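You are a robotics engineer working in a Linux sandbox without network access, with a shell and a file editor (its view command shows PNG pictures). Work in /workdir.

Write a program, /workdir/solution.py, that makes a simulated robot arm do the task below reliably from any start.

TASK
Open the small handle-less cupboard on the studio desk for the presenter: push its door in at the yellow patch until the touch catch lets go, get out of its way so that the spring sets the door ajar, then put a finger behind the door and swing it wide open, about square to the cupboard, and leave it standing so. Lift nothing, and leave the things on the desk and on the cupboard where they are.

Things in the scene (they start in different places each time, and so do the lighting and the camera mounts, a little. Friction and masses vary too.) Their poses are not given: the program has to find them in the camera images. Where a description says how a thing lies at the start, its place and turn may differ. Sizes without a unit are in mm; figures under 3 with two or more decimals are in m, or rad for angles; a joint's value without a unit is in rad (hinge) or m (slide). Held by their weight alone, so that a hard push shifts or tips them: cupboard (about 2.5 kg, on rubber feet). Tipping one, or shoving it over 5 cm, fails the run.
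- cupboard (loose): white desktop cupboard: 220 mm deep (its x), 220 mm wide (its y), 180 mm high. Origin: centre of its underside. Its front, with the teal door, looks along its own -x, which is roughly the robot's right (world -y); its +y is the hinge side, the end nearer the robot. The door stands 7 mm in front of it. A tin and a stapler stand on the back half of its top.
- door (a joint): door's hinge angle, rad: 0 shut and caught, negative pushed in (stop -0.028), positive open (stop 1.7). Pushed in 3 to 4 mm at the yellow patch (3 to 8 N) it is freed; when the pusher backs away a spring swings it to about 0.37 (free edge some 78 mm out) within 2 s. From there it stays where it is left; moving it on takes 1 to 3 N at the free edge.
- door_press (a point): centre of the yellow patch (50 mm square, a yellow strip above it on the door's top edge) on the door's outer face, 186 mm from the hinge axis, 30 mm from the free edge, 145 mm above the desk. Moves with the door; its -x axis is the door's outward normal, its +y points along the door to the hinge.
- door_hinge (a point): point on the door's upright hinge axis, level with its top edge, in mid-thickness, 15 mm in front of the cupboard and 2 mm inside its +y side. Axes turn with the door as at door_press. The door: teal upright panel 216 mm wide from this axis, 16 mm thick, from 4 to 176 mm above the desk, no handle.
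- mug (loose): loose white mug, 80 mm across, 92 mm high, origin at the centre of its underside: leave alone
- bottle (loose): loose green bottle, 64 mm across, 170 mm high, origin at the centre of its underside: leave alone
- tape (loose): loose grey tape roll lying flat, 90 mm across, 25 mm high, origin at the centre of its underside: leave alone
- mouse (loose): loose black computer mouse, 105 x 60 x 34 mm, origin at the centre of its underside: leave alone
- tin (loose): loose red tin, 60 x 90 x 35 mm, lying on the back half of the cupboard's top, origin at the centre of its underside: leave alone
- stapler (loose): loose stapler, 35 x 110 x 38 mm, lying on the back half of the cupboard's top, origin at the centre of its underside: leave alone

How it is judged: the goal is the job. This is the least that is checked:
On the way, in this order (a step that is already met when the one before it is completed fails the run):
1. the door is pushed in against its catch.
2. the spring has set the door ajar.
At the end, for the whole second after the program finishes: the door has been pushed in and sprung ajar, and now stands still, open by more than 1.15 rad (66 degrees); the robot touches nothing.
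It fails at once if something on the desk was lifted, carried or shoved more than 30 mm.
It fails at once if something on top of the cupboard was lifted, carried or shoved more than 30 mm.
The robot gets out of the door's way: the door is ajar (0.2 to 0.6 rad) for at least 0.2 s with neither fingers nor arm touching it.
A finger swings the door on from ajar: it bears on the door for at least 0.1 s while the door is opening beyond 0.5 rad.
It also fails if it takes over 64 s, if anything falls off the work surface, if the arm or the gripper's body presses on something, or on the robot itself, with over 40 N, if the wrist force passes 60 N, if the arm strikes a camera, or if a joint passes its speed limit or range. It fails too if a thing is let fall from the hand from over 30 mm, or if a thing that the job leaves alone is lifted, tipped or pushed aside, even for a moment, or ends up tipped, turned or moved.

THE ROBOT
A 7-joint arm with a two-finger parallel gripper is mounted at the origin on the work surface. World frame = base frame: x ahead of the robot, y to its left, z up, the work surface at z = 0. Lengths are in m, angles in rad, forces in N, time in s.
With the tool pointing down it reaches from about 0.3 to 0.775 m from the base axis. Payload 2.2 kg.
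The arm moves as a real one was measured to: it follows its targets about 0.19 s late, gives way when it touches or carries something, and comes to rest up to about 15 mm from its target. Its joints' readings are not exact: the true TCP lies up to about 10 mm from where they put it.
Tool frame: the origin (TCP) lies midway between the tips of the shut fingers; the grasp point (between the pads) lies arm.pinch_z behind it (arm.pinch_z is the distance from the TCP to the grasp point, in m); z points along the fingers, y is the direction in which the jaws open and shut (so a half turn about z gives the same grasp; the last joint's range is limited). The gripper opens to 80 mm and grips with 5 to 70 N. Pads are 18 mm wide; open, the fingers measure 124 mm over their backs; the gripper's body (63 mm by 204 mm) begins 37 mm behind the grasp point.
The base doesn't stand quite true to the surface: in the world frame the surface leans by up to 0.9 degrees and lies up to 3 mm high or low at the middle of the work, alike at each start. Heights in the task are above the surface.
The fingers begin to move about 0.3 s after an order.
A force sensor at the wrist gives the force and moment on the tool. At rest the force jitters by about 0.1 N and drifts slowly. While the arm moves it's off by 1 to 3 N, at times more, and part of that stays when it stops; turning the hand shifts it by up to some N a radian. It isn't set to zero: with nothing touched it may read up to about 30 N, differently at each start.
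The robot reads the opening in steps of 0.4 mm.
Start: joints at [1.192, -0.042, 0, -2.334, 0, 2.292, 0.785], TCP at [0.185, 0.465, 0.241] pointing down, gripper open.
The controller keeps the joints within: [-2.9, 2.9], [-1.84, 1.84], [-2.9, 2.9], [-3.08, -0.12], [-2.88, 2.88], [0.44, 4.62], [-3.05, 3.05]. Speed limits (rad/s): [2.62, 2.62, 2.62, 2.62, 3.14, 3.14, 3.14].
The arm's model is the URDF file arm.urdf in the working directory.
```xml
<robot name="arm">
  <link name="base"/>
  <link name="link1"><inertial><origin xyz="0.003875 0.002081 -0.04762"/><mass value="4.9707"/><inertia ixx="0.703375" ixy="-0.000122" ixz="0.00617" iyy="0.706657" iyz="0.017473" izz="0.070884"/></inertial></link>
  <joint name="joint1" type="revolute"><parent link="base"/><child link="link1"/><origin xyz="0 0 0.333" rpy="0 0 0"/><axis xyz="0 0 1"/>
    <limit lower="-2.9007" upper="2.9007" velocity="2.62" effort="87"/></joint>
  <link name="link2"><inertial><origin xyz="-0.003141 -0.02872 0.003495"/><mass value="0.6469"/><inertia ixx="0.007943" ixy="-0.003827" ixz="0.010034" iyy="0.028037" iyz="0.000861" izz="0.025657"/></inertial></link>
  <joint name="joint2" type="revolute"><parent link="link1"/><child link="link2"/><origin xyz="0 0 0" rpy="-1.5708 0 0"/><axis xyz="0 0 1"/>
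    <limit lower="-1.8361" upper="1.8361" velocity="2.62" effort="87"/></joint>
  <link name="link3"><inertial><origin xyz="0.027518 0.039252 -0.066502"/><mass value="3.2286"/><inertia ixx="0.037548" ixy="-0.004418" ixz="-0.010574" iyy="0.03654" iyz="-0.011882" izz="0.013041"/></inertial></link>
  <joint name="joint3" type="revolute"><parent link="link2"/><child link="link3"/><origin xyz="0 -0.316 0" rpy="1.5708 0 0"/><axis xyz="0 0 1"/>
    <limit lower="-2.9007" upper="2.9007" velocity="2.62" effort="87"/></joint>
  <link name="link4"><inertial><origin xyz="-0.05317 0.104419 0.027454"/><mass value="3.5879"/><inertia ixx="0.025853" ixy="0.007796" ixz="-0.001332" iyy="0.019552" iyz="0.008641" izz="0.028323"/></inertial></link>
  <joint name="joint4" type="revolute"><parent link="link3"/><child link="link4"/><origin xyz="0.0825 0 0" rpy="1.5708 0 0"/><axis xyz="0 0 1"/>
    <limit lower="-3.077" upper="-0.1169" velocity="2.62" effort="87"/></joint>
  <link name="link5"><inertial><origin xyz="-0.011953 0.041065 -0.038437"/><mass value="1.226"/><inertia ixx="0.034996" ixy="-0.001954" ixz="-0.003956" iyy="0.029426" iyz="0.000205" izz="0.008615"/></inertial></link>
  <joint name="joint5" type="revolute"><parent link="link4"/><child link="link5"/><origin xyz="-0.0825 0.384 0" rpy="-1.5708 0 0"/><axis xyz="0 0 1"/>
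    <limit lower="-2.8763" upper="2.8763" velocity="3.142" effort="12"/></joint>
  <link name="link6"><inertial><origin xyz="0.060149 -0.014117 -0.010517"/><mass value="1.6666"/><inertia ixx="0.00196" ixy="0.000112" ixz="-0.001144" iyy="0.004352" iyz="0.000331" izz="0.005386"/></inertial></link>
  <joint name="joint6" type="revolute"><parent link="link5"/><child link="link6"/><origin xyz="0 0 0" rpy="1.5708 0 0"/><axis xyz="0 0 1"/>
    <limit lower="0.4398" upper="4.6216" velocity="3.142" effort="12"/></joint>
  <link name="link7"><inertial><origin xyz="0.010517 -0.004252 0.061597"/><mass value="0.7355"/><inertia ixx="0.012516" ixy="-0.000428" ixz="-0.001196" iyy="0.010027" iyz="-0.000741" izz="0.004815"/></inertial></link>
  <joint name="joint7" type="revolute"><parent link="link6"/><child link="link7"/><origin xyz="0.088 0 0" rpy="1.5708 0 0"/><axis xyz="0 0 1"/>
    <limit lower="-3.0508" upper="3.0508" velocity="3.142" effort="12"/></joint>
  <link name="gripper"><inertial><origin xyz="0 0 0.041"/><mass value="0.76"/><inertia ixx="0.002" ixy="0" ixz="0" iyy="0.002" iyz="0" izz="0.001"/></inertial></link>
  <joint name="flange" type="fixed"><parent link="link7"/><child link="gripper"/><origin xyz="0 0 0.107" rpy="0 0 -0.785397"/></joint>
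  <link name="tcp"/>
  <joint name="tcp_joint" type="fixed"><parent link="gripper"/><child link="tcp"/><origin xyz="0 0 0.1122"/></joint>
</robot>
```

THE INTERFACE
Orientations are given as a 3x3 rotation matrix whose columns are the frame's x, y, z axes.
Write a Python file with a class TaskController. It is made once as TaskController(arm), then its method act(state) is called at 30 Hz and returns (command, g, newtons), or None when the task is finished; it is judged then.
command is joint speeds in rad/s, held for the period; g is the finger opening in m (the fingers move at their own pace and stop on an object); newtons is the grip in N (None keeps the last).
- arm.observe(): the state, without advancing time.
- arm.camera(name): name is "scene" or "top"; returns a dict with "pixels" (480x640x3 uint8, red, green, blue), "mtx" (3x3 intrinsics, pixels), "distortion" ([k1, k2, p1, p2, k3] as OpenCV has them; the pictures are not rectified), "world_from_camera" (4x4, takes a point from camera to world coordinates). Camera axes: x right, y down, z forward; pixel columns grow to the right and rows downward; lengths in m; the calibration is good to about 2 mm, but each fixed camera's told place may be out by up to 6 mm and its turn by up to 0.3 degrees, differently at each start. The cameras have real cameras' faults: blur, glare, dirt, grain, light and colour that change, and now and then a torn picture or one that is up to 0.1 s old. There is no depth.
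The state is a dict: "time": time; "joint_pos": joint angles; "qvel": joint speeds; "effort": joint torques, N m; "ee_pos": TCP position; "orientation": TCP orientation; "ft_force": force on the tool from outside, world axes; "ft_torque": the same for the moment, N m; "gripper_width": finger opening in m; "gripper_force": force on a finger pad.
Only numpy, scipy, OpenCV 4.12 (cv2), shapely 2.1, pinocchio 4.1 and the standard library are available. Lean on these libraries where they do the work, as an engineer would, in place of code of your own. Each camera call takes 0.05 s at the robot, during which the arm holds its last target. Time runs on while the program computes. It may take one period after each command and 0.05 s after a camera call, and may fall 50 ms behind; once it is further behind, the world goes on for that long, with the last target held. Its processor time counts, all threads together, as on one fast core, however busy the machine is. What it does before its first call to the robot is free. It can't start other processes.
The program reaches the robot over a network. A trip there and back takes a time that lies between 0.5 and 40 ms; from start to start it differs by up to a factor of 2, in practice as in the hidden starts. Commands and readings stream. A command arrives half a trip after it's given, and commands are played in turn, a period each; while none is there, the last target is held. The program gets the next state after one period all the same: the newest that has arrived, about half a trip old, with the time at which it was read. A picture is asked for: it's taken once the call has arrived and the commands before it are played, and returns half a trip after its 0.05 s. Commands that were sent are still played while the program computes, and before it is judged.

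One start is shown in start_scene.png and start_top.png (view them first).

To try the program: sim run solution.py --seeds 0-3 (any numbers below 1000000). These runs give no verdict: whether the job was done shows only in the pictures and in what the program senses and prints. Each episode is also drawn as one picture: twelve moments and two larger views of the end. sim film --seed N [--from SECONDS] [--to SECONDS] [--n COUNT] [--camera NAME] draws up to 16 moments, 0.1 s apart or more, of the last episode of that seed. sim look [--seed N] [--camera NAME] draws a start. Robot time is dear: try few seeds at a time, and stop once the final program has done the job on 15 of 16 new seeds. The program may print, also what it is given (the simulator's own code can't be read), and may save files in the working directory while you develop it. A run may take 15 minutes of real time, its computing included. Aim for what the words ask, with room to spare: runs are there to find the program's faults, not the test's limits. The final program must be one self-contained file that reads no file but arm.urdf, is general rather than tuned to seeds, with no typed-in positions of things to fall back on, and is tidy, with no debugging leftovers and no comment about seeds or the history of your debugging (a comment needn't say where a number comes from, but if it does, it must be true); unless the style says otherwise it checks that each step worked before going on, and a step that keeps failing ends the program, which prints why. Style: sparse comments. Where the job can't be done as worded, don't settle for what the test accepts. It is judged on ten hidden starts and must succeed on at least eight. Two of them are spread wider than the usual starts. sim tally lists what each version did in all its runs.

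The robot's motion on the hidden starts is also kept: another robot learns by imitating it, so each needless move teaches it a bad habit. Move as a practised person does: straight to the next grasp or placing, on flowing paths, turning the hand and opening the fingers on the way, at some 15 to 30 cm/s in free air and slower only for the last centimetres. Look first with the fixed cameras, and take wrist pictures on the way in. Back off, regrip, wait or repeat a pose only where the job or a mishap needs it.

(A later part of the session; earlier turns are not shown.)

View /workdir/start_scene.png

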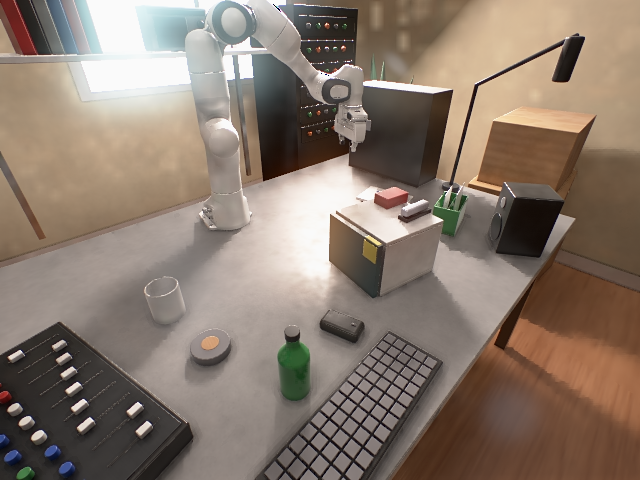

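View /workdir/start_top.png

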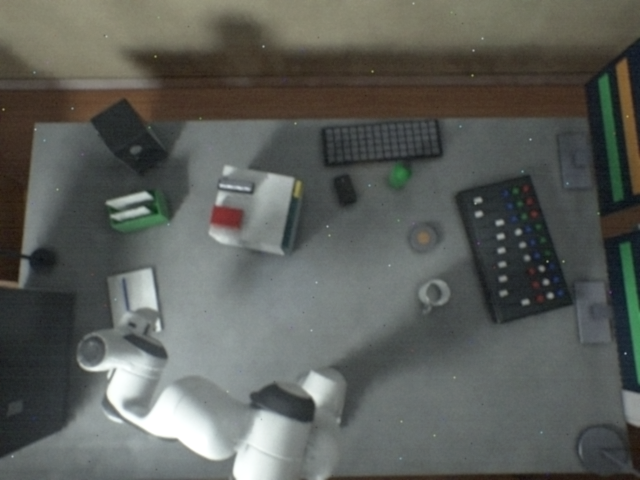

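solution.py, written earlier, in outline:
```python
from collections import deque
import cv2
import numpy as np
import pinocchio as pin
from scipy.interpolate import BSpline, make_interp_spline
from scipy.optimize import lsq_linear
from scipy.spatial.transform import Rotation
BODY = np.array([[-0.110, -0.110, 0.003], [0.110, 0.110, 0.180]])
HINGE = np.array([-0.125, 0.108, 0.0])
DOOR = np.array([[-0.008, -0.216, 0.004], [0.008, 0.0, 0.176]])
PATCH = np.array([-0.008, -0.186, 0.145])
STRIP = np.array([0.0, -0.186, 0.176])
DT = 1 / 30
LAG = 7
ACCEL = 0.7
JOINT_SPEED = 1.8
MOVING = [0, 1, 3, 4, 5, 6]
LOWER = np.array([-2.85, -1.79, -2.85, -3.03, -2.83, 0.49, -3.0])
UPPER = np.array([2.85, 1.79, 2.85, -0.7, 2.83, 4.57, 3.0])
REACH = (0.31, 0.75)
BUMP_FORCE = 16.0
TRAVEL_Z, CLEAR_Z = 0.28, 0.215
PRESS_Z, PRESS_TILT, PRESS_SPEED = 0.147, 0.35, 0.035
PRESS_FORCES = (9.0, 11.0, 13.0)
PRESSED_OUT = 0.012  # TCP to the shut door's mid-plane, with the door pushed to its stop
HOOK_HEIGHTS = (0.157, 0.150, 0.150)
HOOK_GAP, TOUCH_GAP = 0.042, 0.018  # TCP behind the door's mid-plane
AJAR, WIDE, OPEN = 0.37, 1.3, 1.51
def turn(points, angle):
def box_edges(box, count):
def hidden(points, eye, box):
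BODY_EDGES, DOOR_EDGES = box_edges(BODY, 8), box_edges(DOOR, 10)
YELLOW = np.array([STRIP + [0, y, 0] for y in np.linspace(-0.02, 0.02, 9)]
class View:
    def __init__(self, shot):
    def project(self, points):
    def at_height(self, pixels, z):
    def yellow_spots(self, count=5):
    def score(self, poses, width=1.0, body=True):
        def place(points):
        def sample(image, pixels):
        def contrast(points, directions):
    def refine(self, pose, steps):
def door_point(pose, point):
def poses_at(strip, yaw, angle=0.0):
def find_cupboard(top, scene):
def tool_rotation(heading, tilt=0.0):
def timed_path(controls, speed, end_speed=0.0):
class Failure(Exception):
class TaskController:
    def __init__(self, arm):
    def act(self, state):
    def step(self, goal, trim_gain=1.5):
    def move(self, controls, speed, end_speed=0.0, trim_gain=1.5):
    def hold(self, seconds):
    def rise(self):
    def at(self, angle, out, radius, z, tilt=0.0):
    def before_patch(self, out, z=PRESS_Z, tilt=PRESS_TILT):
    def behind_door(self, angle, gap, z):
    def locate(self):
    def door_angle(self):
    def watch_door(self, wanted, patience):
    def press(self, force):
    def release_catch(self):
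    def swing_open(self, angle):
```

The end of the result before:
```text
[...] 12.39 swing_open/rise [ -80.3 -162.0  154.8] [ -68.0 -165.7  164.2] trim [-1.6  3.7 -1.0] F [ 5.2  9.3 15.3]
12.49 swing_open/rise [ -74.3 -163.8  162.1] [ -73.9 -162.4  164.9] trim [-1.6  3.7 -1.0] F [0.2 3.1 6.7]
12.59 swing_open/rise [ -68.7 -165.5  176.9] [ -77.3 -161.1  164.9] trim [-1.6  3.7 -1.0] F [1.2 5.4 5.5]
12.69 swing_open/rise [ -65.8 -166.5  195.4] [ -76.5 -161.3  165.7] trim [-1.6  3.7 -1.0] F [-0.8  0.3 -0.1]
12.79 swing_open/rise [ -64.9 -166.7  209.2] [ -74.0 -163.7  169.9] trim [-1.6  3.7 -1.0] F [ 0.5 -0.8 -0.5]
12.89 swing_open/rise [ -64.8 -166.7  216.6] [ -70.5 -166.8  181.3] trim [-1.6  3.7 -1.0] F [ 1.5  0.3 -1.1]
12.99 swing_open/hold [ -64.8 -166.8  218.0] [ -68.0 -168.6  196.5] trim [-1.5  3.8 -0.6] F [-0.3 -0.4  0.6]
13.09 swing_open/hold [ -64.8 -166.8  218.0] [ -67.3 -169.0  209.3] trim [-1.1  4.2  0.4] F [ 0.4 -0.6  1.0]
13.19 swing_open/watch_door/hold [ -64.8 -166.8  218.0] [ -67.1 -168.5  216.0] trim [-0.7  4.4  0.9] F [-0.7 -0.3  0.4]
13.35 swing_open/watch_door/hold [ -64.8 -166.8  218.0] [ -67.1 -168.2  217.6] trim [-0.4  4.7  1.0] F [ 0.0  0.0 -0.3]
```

```bash
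cd /workdir; cat > zz.py <<'E'
import pickle,glob
from solution import *
ims=[]
for f in ['data/log_13778_5513.pkl','data/log_13773_5508.pkl','data/log_13633_4369.pkl']:
    d=pickle.load(open(f,'rb'));sh=d['shots'][-1][2];v=View(sh)
    p=d['seen']; p=p['scene'] if isinstance(p,dict) else p
    A=np.arange(0,1.72,.005);P=np.c_[np.tile(p[:3],(len(A),1)),A];p=P[v.score(P,body=False).argmax()];print(p)
    im=cv2.undistort(sh['pixels'],v.mtx,sh['distortion'])[:,:,::-1];s=10;w=32
    c=v.project(door_point(p,np.array([.01,-.17,.14]))).astype(int)
    im=cv2.resize(im,None,fx=s,fy=s,interpolation=cv2.INTER_CUBIC);raw=im.copy()
    for x in (.008,.018,.028,.038,.048):
      for y,z in ((-.186,.145),(-.186,.155),(-.196,.145)):
        q=v.project(door_point(p,np.array([x,y,z])));cv2.circle(im,tuple(((q+.5)*s).astype(int).tolist()),3,(255,0,255) if z==.145 and y==-.186 else (0,255,0) if z>.15 else (0,0,255),-1)
    ims.append(np.vstack([i[(c[1]-w)*s:(c[1]+w)*s,(c[0]-w)*s:(c[0]+w)*s] for i in (raw,im)]))
cv2.imwrite('z.png',np.hstack(ims))
E
python3 zz.py
```

View /workdir/z.png

```text
[0.54462133 0.15099959 1.72792267 0.67      ]
[0.59023936 0.09415462 0.90516463 1.525     ]
[0.56992318 0.19739112 1.24173048 1.59      ]
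```

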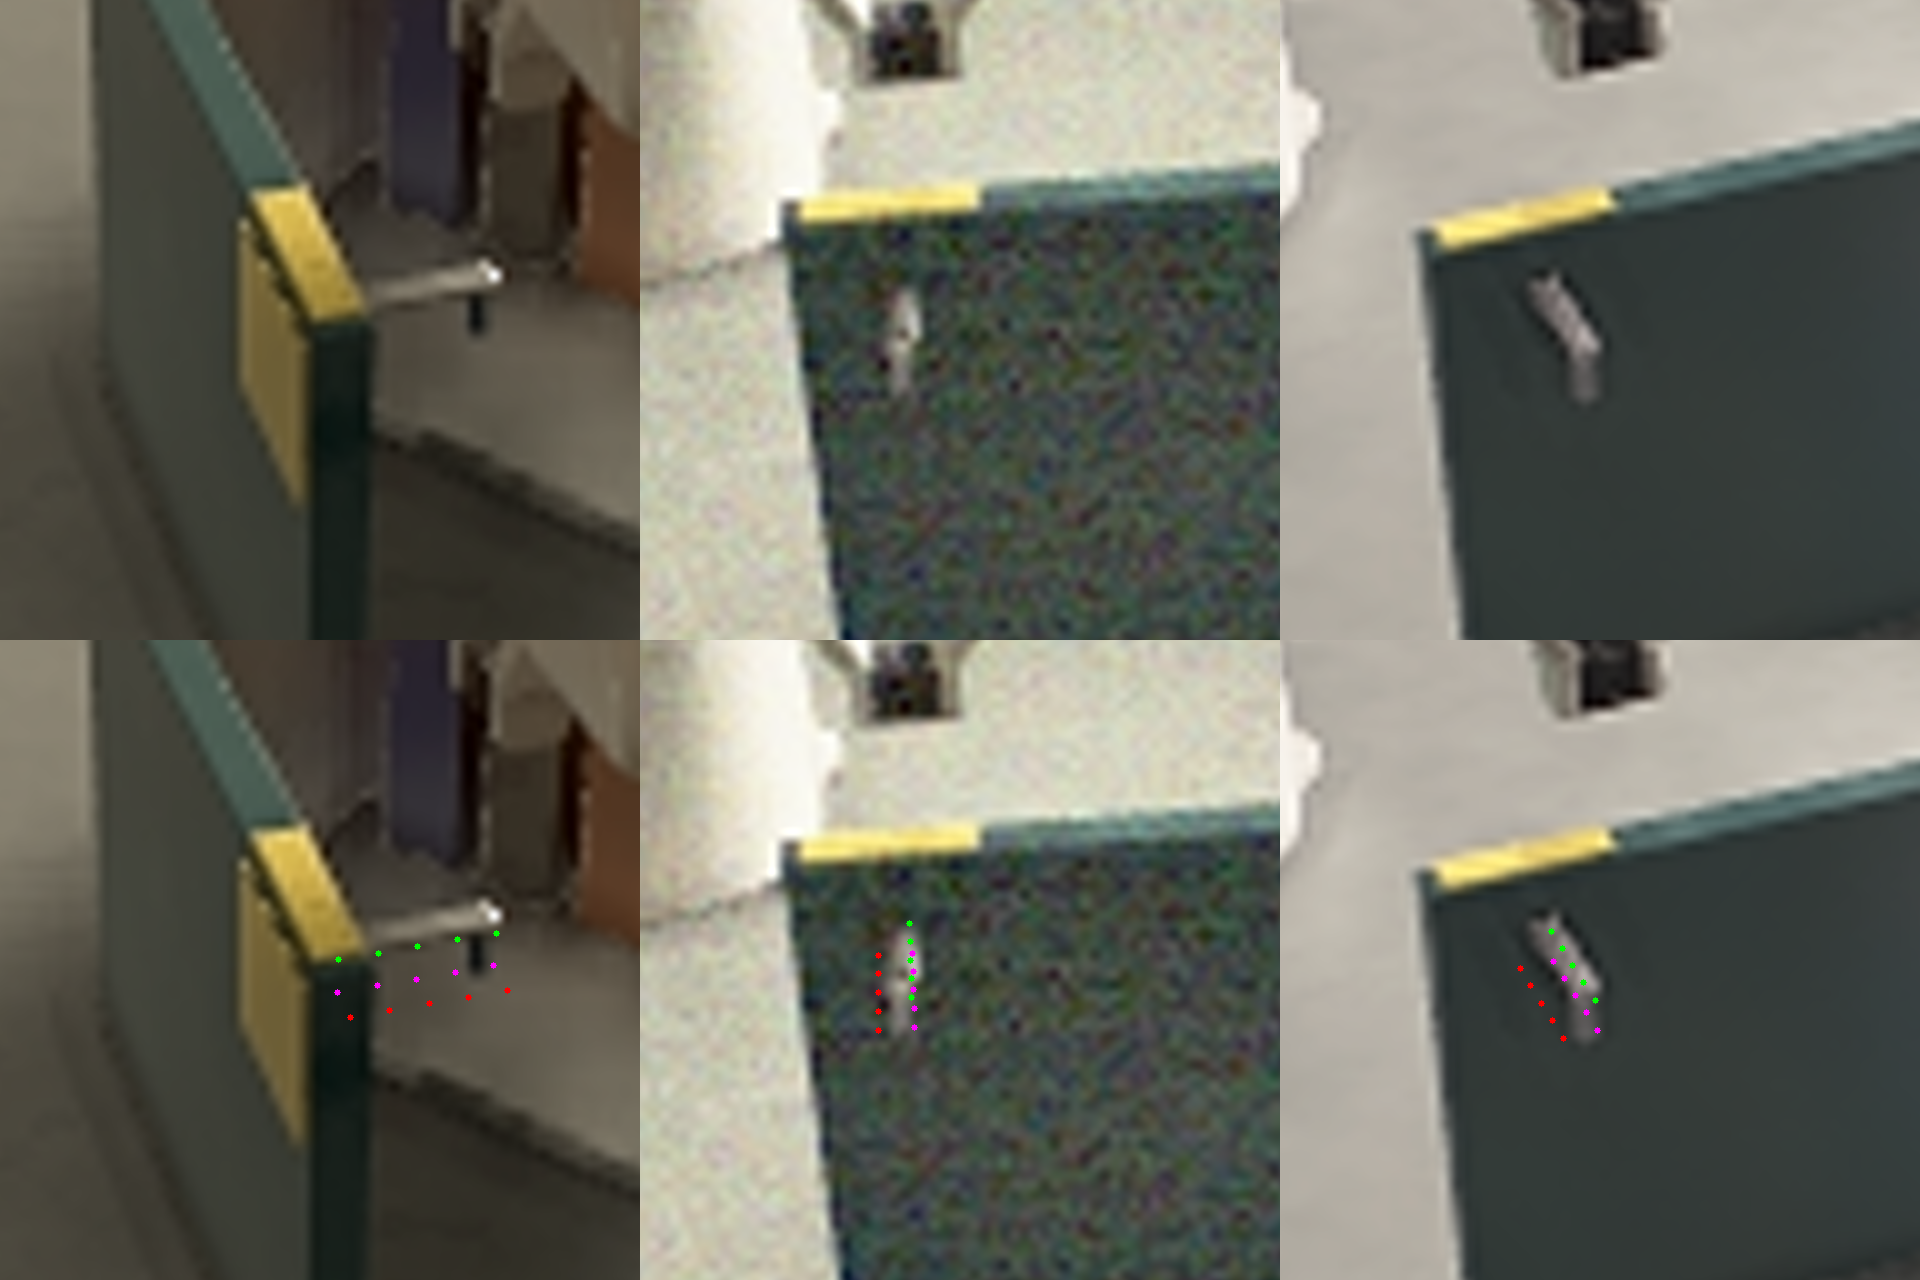

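```bash
cd /workdir; cat > idf.py <<'E'
import pickle,glob,numpy as np,cv2
from scipy.ndimage import gaussian_filter1d as G
np.set_printoptions(precision=4,suppress=True,linewidth=200)
im=np.full((1200,1800,3),255,np.uint8)
for n,f in enumerate(sorted(glob.glob('data/log*'))):
    L=pickle.load(open(f,'rb'))['log'][1:]
    t=np.array([s['time'] for s in L]);q=np.array([s['joint_pos'] for s in L]);T=np.array([s['target'] for s in L]);v=np.array([s['qvel'] for s in L])
    print(f)
    for k,j in enumerate((0,1,3,4,5,6)):
        best=None
        for tau in np.arange(.1,.35,.01):
            Td=np.interp(t-tau,t,T[:,j]);e=Td-q[:,j];vd=G(np.gradient(Td,t),1);ad=G(np.gradient(vd,t),1)
            A=np.c_[np.tanh(vd/.03),ad,np.ones(len(t))];x=np.linalg.lstsq(A,e,rcond=None)[0];r=np.std(e-A@x)
            if best is None or r<best[0]:best=(r,tau,x,e)
        print(j,'res %.4f tau %.2f'%best[:2],best[2],'raw',np.std(best[3]).round(4))
        if n in(1,3):
          x0=0 if n==1 else 900
          e=np.interp(t-.22,t,T[:,j])-q[:,j]
          for y,c in((e*4000,(0,0,255)),(v[:,j]*100,(255,0,0)),(0*t,(0,0,0))):
            cv2.polylines(im,[np.c_[x0+t*80,k*200+100-y].astype(np.int32)[t<11]],False,c)
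cv2.imwrite('z.png',im)
E
python3 idf.py
```

View /workdir/z.png

```text
data/log_13633_4369.pkl
0 res 0.0080 tau 0.22 [ 0.0088 -0.0068  0.0051] raw 0.0109
1 res 0.0134 tau 0.30 [ 0.0083 -0.0066 -0.0056] raw 0.0156
3 res 0.0140 tau 0.31 [ 0.0038 -0.0131 -0.0046] raw 0.0165
4 res 0.0144 tau 0.21 [ 0.0232 -0.006  -0.0033] raw 0.0199
5 res 0.0133 tau 0.25 [ 0.008  -0.009   0.0012] raw 0.0157
6 res 0.0111 tau 0.24 [ 0.0078 -0.0046  0.0106] raw 0.0145
data/log_13773_5508.pkl
0 res 0.0062 tau 0.23 [ 0.0047 -0.007   0.0048] raw 0.0081
1 res 0.0126 tau 0.30 [ 0.009  -0.0064 -0.0074] raw 0.0161
3 res 0.0138 tau 0.31 [ 0.0024 -0.0146 -0.0061] raw 0.0176
4 res 0.0140 tau 0.23 [ 0.0154 -0.0055 -0.001 ] raw 0.0178
5 res 0.0102 tau 0.25 [ 0.0065 -0.0073  0.006 ] raw 0.0126
6 res 0.0119 tau 0.25 [ 0.0029 -0.0053  0.0081] raw 0.0143
data/log_13778_5510.pkl
0 res 0.0061 tau 0.23 [ 0.0049 -0.0053  0.0064] raw 0.0076
1 res 0.0105 tau 0.30 [ 0.0022 -0.0107 -0.0072] raw 0.0129
3 res 0.0124 tau 0.32 [ 0.0016 -0.0153 -0.0111] raw 0.0154
4 res 0.0131 tau 0.20 [ 0.0264 -0.0106 -0.0079] raw 0.02
5 res 0.0147 tau 0.26 [ 0.0096 -0.0165 -0.0019] raw 0.0215
6 res 0.0111 tau 0.25 [ 0.0019 -0.0047  0.0154] raw 0.0125
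data/log_13778_5512.pkl
0 res 0.0060 tau 0.23 [ 0.0049 -0.0059  0.0045] raw 0.0078
1 res 0.0095 tau 0.31 [ 0.0004 -0.0086 -0.0092] raw 0.011
3 res 0.0125 tau 0.32 [ 0.0013 -0.0151 -0.013 ] raw 0.0157
4 res 0.0127 tau 0.20 [ 0.0274 -0.0105 -0.0075] raw 0.02
5 res 0.0152 tau 0.27 [ 0.0096 -0.0166 -0.0016] raw 0.021
6 res 0.0107 tau 0.25 [ 0.004  -0.0049  0.0137] raw 0.0122
data/log_13778_5513.pkl
0 res 0.0057 tau 0.23 [ 0.0046 -0.0055  0.0042] raw 0.0074
1 res 0.0085 tau 0.31 [-0.0005 -0.007  -0.0094] raw 0.0096
3 res 0.0120 tau 0.32 [ 0.0006 -0.0148 -0.0129] raw 0.0151
4 res 0.0124 tau 0.19 [ 0.0296 -0.0109 -0.0085] raw 0.0207
5 res 0.0153 tau 0.27 [ 0.009  -0.0162 -0.0016] raw 0.0207
6 res 0.0107 tau 0.25 [ 0.0042 -0.0049  0.014 ] raw 0.0123
```

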